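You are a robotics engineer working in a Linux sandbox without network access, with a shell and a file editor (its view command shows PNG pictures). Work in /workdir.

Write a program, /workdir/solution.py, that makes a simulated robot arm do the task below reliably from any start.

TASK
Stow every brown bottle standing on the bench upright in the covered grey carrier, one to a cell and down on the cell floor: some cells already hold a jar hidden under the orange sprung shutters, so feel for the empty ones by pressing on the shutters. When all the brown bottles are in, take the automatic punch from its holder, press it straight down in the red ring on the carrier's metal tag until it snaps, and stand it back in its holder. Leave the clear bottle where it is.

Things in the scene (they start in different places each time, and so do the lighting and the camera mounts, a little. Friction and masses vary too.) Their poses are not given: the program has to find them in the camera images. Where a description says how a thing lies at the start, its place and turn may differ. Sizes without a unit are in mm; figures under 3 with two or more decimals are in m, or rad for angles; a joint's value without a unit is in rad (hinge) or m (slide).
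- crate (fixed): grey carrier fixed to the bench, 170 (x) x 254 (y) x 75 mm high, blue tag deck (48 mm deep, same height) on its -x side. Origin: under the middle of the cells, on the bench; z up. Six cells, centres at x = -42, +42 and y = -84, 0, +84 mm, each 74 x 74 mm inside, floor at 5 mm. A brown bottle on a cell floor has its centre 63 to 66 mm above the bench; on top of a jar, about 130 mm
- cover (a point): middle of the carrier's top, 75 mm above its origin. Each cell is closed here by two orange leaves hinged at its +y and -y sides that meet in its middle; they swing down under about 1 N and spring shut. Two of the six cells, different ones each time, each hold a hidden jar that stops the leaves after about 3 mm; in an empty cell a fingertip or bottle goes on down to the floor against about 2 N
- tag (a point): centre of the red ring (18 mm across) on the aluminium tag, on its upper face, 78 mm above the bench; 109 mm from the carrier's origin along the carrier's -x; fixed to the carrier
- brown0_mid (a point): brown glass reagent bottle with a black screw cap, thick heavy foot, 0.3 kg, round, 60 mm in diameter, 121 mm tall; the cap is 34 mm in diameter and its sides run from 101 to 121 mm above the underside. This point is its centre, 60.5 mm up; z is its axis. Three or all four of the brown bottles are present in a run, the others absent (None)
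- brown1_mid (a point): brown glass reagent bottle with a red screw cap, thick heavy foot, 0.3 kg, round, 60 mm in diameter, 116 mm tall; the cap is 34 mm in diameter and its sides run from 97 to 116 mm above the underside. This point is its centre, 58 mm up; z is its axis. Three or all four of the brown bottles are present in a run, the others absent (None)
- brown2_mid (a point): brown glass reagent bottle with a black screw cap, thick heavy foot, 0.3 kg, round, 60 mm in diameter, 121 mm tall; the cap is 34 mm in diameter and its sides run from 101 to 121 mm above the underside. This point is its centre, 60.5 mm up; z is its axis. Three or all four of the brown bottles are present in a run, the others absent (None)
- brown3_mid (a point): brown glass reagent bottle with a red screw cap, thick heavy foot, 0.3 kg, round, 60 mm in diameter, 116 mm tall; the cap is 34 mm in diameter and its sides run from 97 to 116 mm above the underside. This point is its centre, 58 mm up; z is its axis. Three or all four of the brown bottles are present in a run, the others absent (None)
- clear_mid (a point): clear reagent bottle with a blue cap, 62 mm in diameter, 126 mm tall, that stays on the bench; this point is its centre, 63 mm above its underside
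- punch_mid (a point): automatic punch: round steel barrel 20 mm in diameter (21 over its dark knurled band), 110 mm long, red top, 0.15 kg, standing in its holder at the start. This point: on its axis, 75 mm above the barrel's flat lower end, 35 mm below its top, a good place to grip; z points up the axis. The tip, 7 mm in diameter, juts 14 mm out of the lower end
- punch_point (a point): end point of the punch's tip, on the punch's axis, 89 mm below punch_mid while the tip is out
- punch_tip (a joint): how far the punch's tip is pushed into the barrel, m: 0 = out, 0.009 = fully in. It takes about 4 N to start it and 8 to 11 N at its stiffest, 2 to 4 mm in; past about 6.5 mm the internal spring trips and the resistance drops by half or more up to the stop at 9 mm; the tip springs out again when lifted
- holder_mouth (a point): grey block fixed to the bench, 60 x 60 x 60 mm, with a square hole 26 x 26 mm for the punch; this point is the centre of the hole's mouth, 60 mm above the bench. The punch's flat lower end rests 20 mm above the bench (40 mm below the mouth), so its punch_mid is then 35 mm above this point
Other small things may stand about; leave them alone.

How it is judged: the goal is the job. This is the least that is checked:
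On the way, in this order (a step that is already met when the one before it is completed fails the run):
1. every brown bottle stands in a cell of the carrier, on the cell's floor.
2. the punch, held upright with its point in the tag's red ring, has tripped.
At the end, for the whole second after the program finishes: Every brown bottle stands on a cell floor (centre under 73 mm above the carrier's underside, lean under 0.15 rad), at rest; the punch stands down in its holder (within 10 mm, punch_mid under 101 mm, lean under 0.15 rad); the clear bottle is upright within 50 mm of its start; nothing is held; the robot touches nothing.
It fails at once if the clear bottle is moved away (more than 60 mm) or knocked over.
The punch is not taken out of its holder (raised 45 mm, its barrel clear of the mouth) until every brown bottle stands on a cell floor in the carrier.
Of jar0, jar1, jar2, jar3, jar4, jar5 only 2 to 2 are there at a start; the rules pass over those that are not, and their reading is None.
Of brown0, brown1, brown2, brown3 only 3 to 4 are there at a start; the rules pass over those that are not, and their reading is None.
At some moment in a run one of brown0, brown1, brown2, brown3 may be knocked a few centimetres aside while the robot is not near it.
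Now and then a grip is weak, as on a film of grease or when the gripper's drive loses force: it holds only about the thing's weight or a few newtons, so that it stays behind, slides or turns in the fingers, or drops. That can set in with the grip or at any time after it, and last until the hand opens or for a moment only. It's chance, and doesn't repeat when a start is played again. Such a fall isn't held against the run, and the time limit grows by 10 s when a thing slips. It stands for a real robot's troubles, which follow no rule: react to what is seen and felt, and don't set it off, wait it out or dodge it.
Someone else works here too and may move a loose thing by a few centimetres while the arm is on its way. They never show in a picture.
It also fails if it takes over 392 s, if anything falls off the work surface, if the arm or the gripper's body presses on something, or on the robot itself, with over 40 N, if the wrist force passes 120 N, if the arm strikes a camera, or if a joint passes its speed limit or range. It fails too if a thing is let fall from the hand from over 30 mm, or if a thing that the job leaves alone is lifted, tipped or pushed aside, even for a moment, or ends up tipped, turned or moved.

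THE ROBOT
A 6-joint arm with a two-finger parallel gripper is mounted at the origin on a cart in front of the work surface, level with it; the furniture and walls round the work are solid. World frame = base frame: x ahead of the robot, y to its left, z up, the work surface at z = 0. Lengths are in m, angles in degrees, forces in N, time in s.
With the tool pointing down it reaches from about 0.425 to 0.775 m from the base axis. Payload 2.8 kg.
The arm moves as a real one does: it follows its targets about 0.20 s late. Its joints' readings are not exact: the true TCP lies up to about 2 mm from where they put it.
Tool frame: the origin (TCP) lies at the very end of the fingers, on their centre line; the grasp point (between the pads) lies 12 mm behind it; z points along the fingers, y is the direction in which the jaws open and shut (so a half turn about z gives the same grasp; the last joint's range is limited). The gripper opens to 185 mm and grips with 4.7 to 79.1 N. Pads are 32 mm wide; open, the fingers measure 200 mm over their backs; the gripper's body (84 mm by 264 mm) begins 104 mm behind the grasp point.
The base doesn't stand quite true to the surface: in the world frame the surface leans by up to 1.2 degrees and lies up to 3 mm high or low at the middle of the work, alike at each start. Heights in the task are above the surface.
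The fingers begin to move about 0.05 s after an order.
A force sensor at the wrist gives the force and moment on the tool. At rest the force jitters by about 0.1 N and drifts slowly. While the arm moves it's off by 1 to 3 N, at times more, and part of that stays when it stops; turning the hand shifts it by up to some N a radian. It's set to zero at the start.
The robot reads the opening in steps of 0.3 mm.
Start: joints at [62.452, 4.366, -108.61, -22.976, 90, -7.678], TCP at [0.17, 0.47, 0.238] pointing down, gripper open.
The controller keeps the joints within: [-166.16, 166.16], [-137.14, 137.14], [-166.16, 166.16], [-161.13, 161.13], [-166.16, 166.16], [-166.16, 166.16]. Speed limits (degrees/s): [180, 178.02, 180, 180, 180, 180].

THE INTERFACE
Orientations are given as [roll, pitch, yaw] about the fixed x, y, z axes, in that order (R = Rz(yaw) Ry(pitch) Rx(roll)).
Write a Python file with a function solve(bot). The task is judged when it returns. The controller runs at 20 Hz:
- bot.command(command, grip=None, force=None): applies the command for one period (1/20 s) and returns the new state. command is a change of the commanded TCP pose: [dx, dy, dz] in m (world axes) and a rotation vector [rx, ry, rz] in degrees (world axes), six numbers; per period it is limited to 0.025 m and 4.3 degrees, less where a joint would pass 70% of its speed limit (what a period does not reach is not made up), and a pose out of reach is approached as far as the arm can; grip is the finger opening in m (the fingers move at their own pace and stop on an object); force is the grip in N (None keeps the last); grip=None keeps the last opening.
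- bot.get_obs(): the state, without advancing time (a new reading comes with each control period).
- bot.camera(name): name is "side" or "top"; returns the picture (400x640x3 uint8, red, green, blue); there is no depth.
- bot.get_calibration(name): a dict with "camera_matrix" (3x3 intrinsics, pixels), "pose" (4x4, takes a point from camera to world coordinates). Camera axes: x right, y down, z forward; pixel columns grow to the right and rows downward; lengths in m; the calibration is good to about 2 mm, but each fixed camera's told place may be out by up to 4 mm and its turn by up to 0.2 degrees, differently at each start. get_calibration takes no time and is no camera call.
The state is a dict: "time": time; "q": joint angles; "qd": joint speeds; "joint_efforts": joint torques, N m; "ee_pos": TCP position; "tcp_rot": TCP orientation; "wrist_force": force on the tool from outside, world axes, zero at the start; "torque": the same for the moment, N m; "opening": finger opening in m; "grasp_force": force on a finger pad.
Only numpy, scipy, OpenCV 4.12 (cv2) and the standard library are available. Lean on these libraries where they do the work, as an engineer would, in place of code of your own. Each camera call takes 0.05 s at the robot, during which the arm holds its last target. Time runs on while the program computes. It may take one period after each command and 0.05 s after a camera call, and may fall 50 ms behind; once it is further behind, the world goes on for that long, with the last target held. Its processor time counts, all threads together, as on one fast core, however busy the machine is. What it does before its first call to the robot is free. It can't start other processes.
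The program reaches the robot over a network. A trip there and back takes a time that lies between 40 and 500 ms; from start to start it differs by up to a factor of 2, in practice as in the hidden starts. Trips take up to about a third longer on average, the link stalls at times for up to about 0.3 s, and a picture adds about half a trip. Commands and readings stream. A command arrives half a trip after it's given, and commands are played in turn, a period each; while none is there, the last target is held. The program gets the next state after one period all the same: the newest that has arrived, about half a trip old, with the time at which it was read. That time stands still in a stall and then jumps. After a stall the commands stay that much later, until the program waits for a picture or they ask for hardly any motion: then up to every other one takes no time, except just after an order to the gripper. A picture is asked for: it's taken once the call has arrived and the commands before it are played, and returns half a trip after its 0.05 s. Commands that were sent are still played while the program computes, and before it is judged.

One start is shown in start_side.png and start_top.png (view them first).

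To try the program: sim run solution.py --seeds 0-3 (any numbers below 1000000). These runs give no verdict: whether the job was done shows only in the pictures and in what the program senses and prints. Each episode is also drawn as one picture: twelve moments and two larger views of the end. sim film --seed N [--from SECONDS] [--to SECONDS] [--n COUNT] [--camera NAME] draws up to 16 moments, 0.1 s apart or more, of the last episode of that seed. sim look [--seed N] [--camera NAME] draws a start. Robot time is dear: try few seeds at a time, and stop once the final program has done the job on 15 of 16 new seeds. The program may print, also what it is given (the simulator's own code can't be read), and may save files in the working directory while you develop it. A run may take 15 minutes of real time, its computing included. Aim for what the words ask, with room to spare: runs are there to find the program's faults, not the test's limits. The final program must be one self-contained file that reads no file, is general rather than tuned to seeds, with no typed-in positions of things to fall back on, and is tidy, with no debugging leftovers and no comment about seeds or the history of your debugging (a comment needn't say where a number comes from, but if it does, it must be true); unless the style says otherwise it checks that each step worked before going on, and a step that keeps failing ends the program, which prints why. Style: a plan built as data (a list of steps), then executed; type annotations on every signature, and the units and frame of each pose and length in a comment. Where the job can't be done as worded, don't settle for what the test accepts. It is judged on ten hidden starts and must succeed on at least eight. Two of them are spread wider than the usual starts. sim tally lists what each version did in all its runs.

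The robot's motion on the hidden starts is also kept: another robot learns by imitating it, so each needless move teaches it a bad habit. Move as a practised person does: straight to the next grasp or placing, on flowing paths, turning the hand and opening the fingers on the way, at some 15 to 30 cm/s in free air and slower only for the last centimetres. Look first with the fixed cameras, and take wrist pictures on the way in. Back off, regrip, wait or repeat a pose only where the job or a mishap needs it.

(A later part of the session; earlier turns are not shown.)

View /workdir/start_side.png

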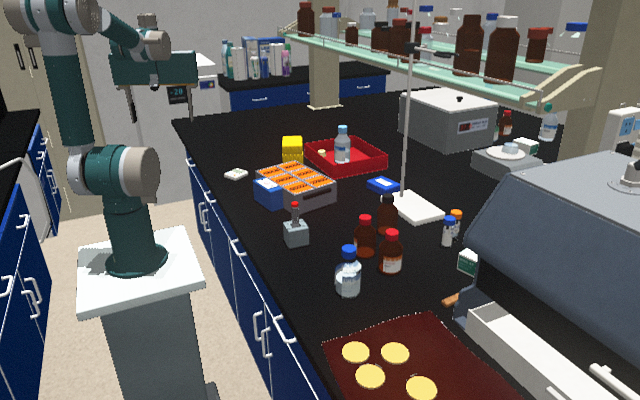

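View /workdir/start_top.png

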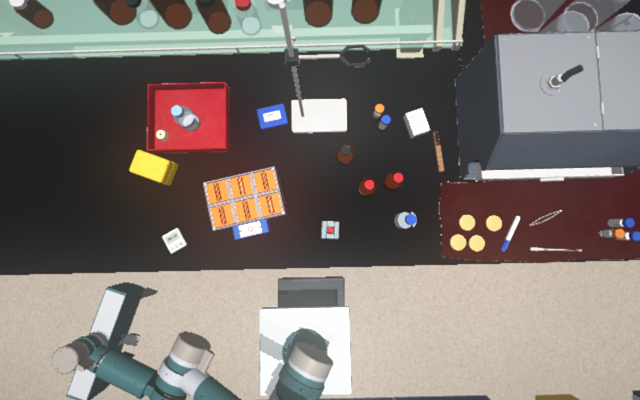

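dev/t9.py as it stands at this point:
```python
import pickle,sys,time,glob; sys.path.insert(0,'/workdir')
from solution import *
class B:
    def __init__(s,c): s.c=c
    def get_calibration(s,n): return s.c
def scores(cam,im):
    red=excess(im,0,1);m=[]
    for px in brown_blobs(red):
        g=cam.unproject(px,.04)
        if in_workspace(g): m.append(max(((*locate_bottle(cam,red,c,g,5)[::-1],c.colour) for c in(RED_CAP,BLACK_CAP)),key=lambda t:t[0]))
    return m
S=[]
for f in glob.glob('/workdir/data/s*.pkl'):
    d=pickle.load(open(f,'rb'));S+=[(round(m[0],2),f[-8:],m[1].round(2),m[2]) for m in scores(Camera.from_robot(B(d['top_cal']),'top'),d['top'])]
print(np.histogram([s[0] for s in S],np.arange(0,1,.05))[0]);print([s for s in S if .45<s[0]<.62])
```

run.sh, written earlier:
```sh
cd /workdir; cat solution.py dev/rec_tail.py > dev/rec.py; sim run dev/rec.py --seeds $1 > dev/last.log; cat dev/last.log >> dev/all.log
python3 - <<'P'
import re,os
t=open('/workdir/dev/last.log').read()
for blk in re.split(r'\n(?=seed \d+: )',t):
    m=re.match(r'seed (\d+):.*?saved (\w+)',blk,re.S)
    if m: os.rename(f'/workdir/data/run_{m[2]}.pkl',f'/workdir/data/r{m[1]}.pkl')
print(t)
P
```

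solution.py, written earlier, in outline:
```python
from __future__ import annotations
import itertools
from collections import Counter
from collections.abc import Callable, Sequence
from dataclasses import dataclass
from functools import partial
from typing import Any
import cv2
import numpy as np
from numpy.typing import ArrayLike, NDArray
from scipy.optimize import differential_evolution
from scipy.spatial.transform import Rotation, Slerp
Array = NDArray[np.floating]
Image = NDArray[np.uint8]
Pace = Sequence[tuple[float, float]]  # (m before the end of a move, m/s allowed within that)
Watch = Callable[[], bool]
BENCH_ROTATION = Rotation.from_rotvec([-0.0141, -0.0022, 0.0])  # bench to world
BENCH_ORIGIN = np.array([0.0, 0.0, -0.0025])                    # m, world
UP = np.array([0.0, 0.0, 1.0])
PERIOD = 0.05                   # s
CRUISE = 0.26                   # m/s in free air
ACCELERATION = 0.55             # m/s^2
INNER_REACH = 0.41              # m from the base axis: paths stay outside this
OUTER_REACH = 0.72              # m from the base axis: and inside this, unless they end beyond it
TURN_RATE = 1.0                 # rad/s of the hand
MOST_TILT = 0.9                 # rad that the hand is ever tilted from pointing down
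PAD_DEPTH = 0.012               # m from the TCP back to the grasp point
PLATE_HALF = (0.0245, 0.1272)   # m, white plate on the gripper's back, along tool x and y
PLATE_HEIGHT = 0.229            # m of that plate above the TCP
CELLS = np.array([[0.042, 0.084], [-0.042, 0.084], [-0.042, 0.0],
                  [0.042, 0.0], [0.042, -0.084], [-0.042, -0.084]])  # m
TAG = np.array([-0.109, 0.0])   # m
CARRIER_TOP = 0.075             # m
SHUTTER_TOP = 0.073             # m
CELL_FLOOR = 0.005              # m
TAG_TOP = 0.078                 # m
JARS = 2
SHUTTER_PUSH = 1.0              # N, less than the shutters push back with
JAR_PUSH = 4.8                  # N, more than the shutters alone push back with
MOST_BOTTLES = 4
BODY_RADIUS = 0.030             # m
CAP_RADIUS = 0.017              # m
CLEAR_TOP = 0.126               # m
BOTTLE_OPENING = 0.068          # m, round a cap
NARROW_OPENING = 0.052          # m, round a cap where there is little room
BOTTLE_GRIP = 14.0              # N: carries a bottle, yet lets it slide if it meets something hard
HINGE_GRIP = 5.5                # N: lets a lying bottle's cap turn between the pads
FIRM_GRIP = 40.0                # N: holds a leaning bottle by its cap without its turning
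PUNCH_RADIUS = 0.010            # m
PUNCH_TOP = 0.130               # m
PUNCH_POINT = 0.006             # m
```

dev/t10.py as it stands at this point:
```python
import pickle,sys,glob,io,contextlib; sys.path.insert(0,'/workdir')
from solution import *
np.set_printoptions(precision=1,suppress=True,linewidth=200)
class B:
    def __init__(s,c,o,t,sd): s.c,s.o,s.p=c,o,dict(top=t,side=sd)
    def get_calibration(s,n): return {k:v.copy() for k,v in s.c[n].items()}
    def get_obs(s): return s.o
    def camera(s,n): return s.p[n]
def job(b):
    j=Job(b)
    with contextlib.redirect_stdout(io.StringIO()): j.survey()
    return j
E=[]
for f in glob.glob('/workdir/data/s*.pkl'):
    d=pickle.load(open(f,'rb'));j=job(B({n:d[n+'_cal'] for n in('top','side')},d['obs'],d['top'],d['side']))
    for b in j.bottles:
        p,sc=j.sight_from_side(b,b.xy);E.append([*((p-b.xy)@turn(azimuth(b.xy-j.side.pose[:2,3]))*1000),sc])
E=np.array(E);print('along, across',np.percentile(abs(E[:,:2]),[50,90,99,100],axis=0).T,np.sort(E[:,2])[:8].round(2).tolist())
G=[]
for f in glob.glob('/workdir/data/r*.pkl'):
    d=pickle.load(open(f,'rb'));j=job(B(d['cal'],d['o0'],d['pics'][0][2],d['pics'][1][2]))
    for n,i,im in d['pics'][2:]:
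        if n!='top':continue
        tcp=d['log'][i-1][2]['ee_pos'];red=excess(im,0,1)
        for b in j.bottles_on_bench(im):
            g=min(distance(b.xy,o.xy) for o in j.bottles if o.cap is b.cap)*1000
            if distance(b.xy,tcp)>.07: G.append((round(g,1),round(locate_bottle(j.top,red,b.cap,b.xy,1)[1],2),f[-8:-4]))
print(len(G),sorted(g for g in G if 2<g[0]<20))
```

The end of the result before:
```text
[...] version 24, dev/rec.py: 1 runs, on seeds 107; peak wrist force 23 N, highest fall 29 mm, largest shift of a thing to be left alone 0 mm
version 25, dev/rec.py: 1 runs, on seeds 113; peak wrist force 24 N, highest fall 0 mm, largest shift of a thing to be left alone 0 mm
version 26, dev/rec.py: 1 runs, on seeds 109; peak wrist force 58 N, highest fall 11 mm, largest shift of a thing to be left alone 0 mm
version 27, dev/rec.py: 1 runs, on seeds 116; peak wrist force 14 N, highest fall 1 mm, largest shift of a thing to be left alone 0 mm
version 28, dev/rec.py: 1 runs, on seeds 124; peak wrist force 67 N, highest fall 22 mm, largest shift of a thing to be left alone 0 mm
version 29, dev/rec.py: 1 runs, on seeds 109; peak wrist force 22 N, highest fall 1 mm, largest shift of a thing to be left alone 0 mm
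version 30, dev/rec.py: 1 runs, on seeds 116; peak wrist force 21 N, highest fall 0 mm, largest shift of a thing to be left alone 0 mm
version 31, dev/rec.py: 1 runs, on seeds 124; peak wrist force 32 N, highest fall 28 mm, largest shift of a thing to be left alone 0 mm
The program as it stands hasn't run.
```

```bash
cd /workdir && cat dev/rec.py | tail -60; cat dev/run.sh; cat dev/t8.py; ls data | head -100; grep -n "colour" solution.py | head -20
```

```text
        plan += [Step(f"pick up bottle {n}", job.pick_bottle, partial(picked, n), job.recover_bottle),
                 Step(f"stow bottle {n}", job.stow_bottle, partial(stowed, n), job.recover_bottle)]
    return plan + [
        Step("take the punch", job.take_punch, lambda: job.punch_out or job.snapped, job.recover_punch),
        Step("punch the tag", job.punch_tag, lambda: job.snapped, job.recover_punch),
        Step("put the punch back", job.return_punch, lambda: not job.punch_out, job.recover_punch)]


def execute(plan: Sequence[Step]) -> None:
    """Do the first step that is still needed, until none is or one keeps failing."""
    failures: Counter[str] = Counter()
    while (step := next((step for step in plan if not step.done()), None)) is not None:
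        action = step.action
        while True:
            try:
                action()
                break
            except Mishap as mishap:
                failures[step.name] += 1
                print(f"Could not {step.name}: {mishap}.")
                if failures[step.name] >= MAX_FAILURES:
                    print(f"Stopping, as that step has failed {MAX_FAILURES} times.")
                    return
                action = partial(step.recover, mishap)
    print("The bottles are stowed, the tag is punched and the punch is back in its holder.")


def solve(bot: Any) -> None:
    execute(make_plan(Job(bot)))
DROP={1:80,11:-2}

_solve=solve
def solve(bot):
    import pickle,hashlib,traceback
    class P:
        def __init__(s): s.k=0;s.n=None;s.log=[];s.pics=[];s.sum=np.zeros(3)
        def get_obs(s): return bot.get_obs()
        def get_calibration(s,n): return bot.get_calibration(n)
        def camera(s,n):
            im=bot.camera(n); s.pics.append((n,len(s.log),im)); return im
        def command(s,c,grip=None,force=None):
            if grip==0: s.k=(s.k+1 if s.k>10 else 11) if force==25 else s.k+1; s.n=None; s.z0=s.sum[2]; s.w=.038 if force<20 else .024
            if s.k in DROP and s.n is None and s.sum[2]>s.z0+.003 and grip is None: s.n=0
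            if grip and s.n is not None: s.n=999
            if s.k in DROP and s.n is not None:
                s.n+=1
                if s.n==DROP[s.k]: grip=s.w+.004; print('   TEST DROP at',(o0['ee_pos']+s.sum).round(3))
                if DROP[s.k]>0 and s.n==DROP[s.k]+6 and grip is None: grip=0.
            if DROP.get(s.k)==-1 and grip==0: force=4.7; print('   TEST WEAK')
            if DROP.get(s.k)==-2 and grip==0: force=4.7; s.t=0; print('   TEST WEAKER')
            if DROP.get(s.k)==-2 and getattr(s,'t',99)<99:
                s.t+=1
                if s.t==14 and grip is None: grip=.0195
            o=bot.command(c,grip=grip,force=force); s.sum=s.sum+c[:3]; s.log.append((s.sum,grip,o)); return o
    p=P(); o0=bot.get_obs(); cal={n:bot.get_calibration(n) for n in('top','side')}
    try: _solve(p)
    except Exception: print(traceback.format_exc())
    p.camera('top');p.camera('side')
    h=hashlib.md5(cal['top']['pose'].tobytes()).hexdigest()[:6]
    pickle.dump(dict(log=p.log,pics=p.pics,o0=o0,cal=cal),open(f'/workdir/data/run_{h}.pkl','wb'));print('saved',h)
cd /workdir; (cat solution.py; echo "DROP={$2}"; cat dev/rec_tail.py) > dev/rec.py; sim run dev/rec.py --seeds $1 > dev/last.log; cat dev/last.log >> dev/all.log
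python3 - <<'P'
import re,os
t=open('/workdir/dev/last.log').read()
for blk in re.split(r'\n(?=seed \d+: )',t):
    m=re.match(r'seed (\d+):.*?saved (\w+)',blk,re.S)
    if m: os.rename(f'/workdir/data/run_{m[2]}.pkl',f'/workdir/data/r{m[1]}.pkl')
print(t)
P
import pickle,sys,time,io,contextlib; sys.path.insert(0,'/workdir')
from solution import *
import solution
np.set_printoptions(precision=3,suppress=True,linewidth=200)
class B:
    def __init__(s,d,g=1): s.d=d;s.g=g
    def get_calibration(s,n): return {k:v.copy() for k,v in s.d[n+'_cal'].items()}
    def get_obs(s): return s.d['obs']
    def camera(s,n): return np.clip(s.d[n]*s.g,0,255).astype(np.uint8)
tiles=[];C=[];T=[]
for s in [*range(24),*range(100,140)]:
    d=pickle.load(open(f'/workdir/data/s{s}.pkl','rb'));r=[]
    for g in (1.,.7,1.25):
        j=Job(B(d,g))
        try:
            t=time.time()
            with contextlib.redirect_stdout(io.StringIO()): j.survey()
            T.append(time.time()-t)
        except Mishap: print(s,g,'FAIL',find_carrier(j.top,j.first_pictures[0]),find_punch(j.top,j.first_pictures[0]),find_clear_bottle(j.top,j.first_pictures[0]),len(j.bottles));continue
        r.append(j)
        if len(j.bottles)!=len(r[0].bottles) or max(distance(j.punch,r[0].punch),distance(j.clear,r[0].clear),distance(j.on_carrier(TAG),r[0].on_carrier(TAG)))>.002: print(s,g,'differs',len(j.bottles),len(r[0].bottles),distance(j.punch,r[0].punch),distance(j.clear,r[0].clear),distance(j.on_carrier(TAG),r[0].on_carrier(TAG)))
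    j=r[0];C.append([*j.carrier,np.degrees((j.carrier_yaw+np.pi)%(2*np.pi)-np.pi),max(np.linalg.norm(j.on_carrier(c)) for c in CELLS),np.linalg.norm(j.on_carrier(TAG)),np.linalg.norm(j.punch),min(np.linalg.norm(b.xy) for b in j.bottles),max(np.linalg.norm(b.xy) for b in j.bottles),min(b.xy[1] for b in j.bottles)])
    if s>=100:
        im=cv2.resize(d['top'][100:290,170:460,::-1],None,fx=1.25,fy=1.25).copy()
        P=lambda p:tuple(((j.top.project(p)-[170,100])*1.25).round().astype(int).tolist())
        for b in j.bottles: cv2.circle(im,P(at(b.xy,.11)),14,(0,255,0) if b.cap is RED_CAP else (255,255,0))
        cv2.circle(im,P(at(j.punch,.13)),8,(255,0,255));cv2.circle(im,P(at(j.clear,.12)),14,(0,255,255));cv2.circle(im,P(at(j.on_carrier(TAG),.078)),6,(0,120,0));cv2.putText(im,str(s),(2,230),0,.5,(0,0,255));tiles.append(im)
print(np.min(C,0),np.max(C,0),np.mean(T))
cv2.imwrite('/workdir/pics/a.png',np.vstack([np.hstack(tiles[i:i+5]) for i in range(0,40,5)]))
e1.pkl
e2.pkl
f5.pkl
f7.pkl
f8.pkl
f9.pkl
f90.pkl
r0.pkl
r1.pkl
r103.pkl
r106.pkl
r107.pkl
r109.pkl
r111.pkl
r113.pkl
r116.pkl
r124.pkl
r2.pkl
r3.pkl
r4.pkl
r5.pkl
r6.pkl
r7.pkl
r8.pkl
r9.pkl
s0.pkl
s1.pkl
s10.pkl
s100.pkl
s101.pkl
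s102.pkl
s103.pkl
s104.pkl
s105.pkl
s106.pkl
s107.pkl
s108.pkl
s109.pkl
s11.pkl
s110.pkl
s111.pkl
s112.pkl
s113.pkl
s114.pkl
s115.pkl
s116.pkl
s117.pkl
s118.pkl
s119.pkl
s12.pkl
s120.pkl
s121.pkl
s122.pkl
s123.pkl
s124.pkl
s125.pkl
s126.pkl
s127.pkl
s128.pkl
s129.pkl
s13.pkl
s130.pkl
s131.pkl
s132.pkl
s133.pkl
s134.pkl
s135.pkl
s136.pkl
s137.pkl
s138.pkl
s139.pkl
s14.pkl
s15.pkl
s16.pkl
s17.pkl
s18.pkl
s19.pkl
s2.pkl
s20.pkl
s21.pkl
s22.pkl
s23.pkl
s3.pkl
s4.pkl
s5.pkl
s6.pkl
s7.pkl
s8.pkl
s9.pkl
141:    colour: str
194:    """One colour channel less another, which glare and shadow change little."""
339:        wrong_colour = np.clip(1 - lid_redness / 100 if cap is RED_CAP else lid_redness / 30, 0, 1)
340:        return float(0.25 * wrong_colour + 0.5 * uncovered - np.mean(outlines))
351:def find_coloured_top(camera: Camera, colour: Array, image: Image, radius: float, height: float,
353:    """The xy (m) of a coloured round top of the given radius and height (m) that has a
357:    blobs = cv2.GaussianBlur(colour, (0, 0), sigma) - cv2.GaussianBlur(colour, (0, 0), 2 * sigma)
367:        xy, score = locate(camera, colour, edges_of(outline), at(guess, height), 2, contrast)
374:    return find_coloured_top(camera, excess(image, 0, 1), image, PUNCH_RADIUS, PUNCH_TOP, 80)
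378:    return find_coloured_top(camera, excess(image, 2, 0), image, CAP_RADIUS, CLEAR_TOP, 60)
722:        print("carrier", self.carrier.round(3), round(np.degrees(self.carrier_yaw)), "punch", self.punch.round(3), "clear", self.clear.round(3), [(b.cap.colour, b.xy.round(3).tolist()) for b in self.bottles])  #DBG
835:        print(f"   t {arm.state['time']:.1f} side {bottle.cap.colour} {bottle.xy.round(3)} {((seen - bottle.xy) * 1000).round(1)} {score:.2f}")  #DBG
```

```bash
cd /workdir && sed -i '/#DBG/d' solution.py && cat > dev/t9.py <<'E'
import pickle,sys,glob; sys.path.insert(0,'/workdir')
from solution import *
np.set_printoptions(precision=3,suppress=True,linewidth=200)
n=0
for f in sorted(glob.glob('/workdir/data/r*.pkl')):
    d=pickle.load(open(f,'rb'))
    if 'cal' not in d: continue
    class B:
        def get_calibration(s,n): return {k:np.array(v).copy() for k,v in d['cal'][n].items()}
        def get_obs(s): return d['o0']
        def camera(s,n): return next(p[2] for p in d['pics'] if p[0]==n)
    j=Job(B())
    try: j.survey()
    except Exception as e: print(f,e); continue
    for name,i,im in d['pics']:
        if name!='top': continue
        n+=1
        for b in find_bottles(j.top,im):
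            if j.over_carrier(b.xy,.02): continue
            g=min(distance(b.xy,o.xy) for o in j.bottles)
            if g>.01:
                sc=locate_bottle(j.top,excess(im,0,1),b.cap,b.xy,1)[1]
                print(f[-9:],i,b.cap.colour,b.xy,round(g,3),round(sc,2),'tcp',d['log'][i-1][2]['ee_pos'])
print(n)
E
python3 dev/t9.py
```

```text
ta/r0.pkl 430 red [ 0.505 -0.259] 0.032 0.58 tcp [ 0.513 -0.288  0.122]
/r103.pkl 89 black [ 0.626 -0.147] 0.018 0.83 tcp [ 0.714 -0.022  0.101]
/r103.pkl 155 black [ 0.626 -0.147] 0.018 0.83 tcp [ 0.719 -0.004  0.102]
/r103.pkl 241 black [ 0.626 -0.147] 0.018 0.83 tcp [0.538 0.273 0.097]
/r103.pkl 450 black [ 0.484 -0.247] 0.041 0.85 tcp [0.468 0.176 0.101]
/r111.pkl 282 black [ 0.36  -0.442] 0.072 0.8 tcp [ 0.517 -0.283  0.108]
/r111.pkl 340 black [ 0.36  -0.442] 0.072 0.8 tcp [ 0.516 -0.282  0.108]
/r111.pkl 518 black [ 0.36  -0.442] 0.072 0.79 tcp [0.642 0.215 0.097]
/r111.pkl 703 black [ 0.36  -0.442] 0.072 0.8 tcp [0.648 0.132 0.103]
ta/r2.pkl 180 black [ 0.611 -0.315] 0.02 0.85 tcp [0.583 0.275 0.097]
ta/r2.pkl 361 black [ 0.611 -0.315] 0.02 0.84 tcp [0.499 0.287 0.1  ]
ta/r3.pkl 92 black [ 0.53  -0.389] 0.025 0.76 tcp [ 0.686 -0.162  0.114]
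ta/r3.pkl 253 black [ 0.53  -0.389] 0.025 0.76 tcp [0.57  0.257 0.101]
ta/r3.pkl 322 black [ 0.53  -0.389] 0.025 0.76 tcp [ 0.467 -0.147  0.11 ]
ta/r3.pkl 470 black [ 0.53  -0.389] 0.025 0.77 tcp [0.656 0.173 0.098]
ta/r3.pkl 657 black [ 0.53  -0.389] 0.025 0.77 tcp [0.659 0.09  0.099]
ta/r4.pkl 184 black [ 0.594 -0.045] 0.109 0.82 tcp [0.223 0.442 0.241]
ta/r4.pkl 394 black [ 0.592 -0.046] 0.107 0.82 tcp [0.206 0.424 0.238]
ta/r6.pkl 388 black [ 0.612 -0.132] 0.058 0.75 tcp [0.575 0.225 0.102]
ta/r6.pkl 447 black [ 0.612 -0.132] 0.058 0.71 tcp [ 0.699 -0.038  0.115]
ta/r6.pkl 504 black [ 0.612 -0.132] 0.058 0.71 tcp [ 0.695 -0.039  0.121]
ta/r6.pkl 595 black [ 0.612 -0.132] 0.058 0.76 tcp [0.493 0.228 0.099]
ta/r7.pkl 642 red [ 0.579 -0.246] 0.031 0.56 tcp [ 0.587 -0.274  0.115]
ta/r7.pkl 785 black [ 0.405 -0.313] 0.106 0.76 tcp [0.585 0.208 0.097]
ta/r8.pkl 510 red [ 0.654 -0.168] 0.075 0.7 tcp [ 0.568 -0.103  0.117]
ta/r8.pkl 604 red [ 0.654 -0.167] 0.075 0.91 tcp [0.68  0.244 0.101]
ta/r9.pkl 204 black [ 0.488 -0.318] 0.022 0.82 tcp [0.213 0.453 0.241]
ta/r9.pkl 728 red [ 0.593 -0.272] 0.071 0.93 tcp [0.541 0.267 0.097]
ta/r9.pkl 728 black [ 0.488 -0.318] 0.022 0.84 tcp [0.541 0.267 0.097]
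ta/r9.pkl 905 black [ 0.488 -0.318] 0.022 0.84 tcp [0.551 0.183 0.098]
ta/r9.pkl 979 black [ 0.488 -0.318] 0.022 0.84 tcp [ 0.394 -0.255  0.112]
ta/r9.pkl 1084 black [ 0.488 -0.318] 0.022 0.84 tcp [0.635 0.193 0.102]
ta/r9.pkl 1162 red [ 0.475 -0.289] 0.037 0.55 tcp [ 0.484 -0.319  0.111]
187
```

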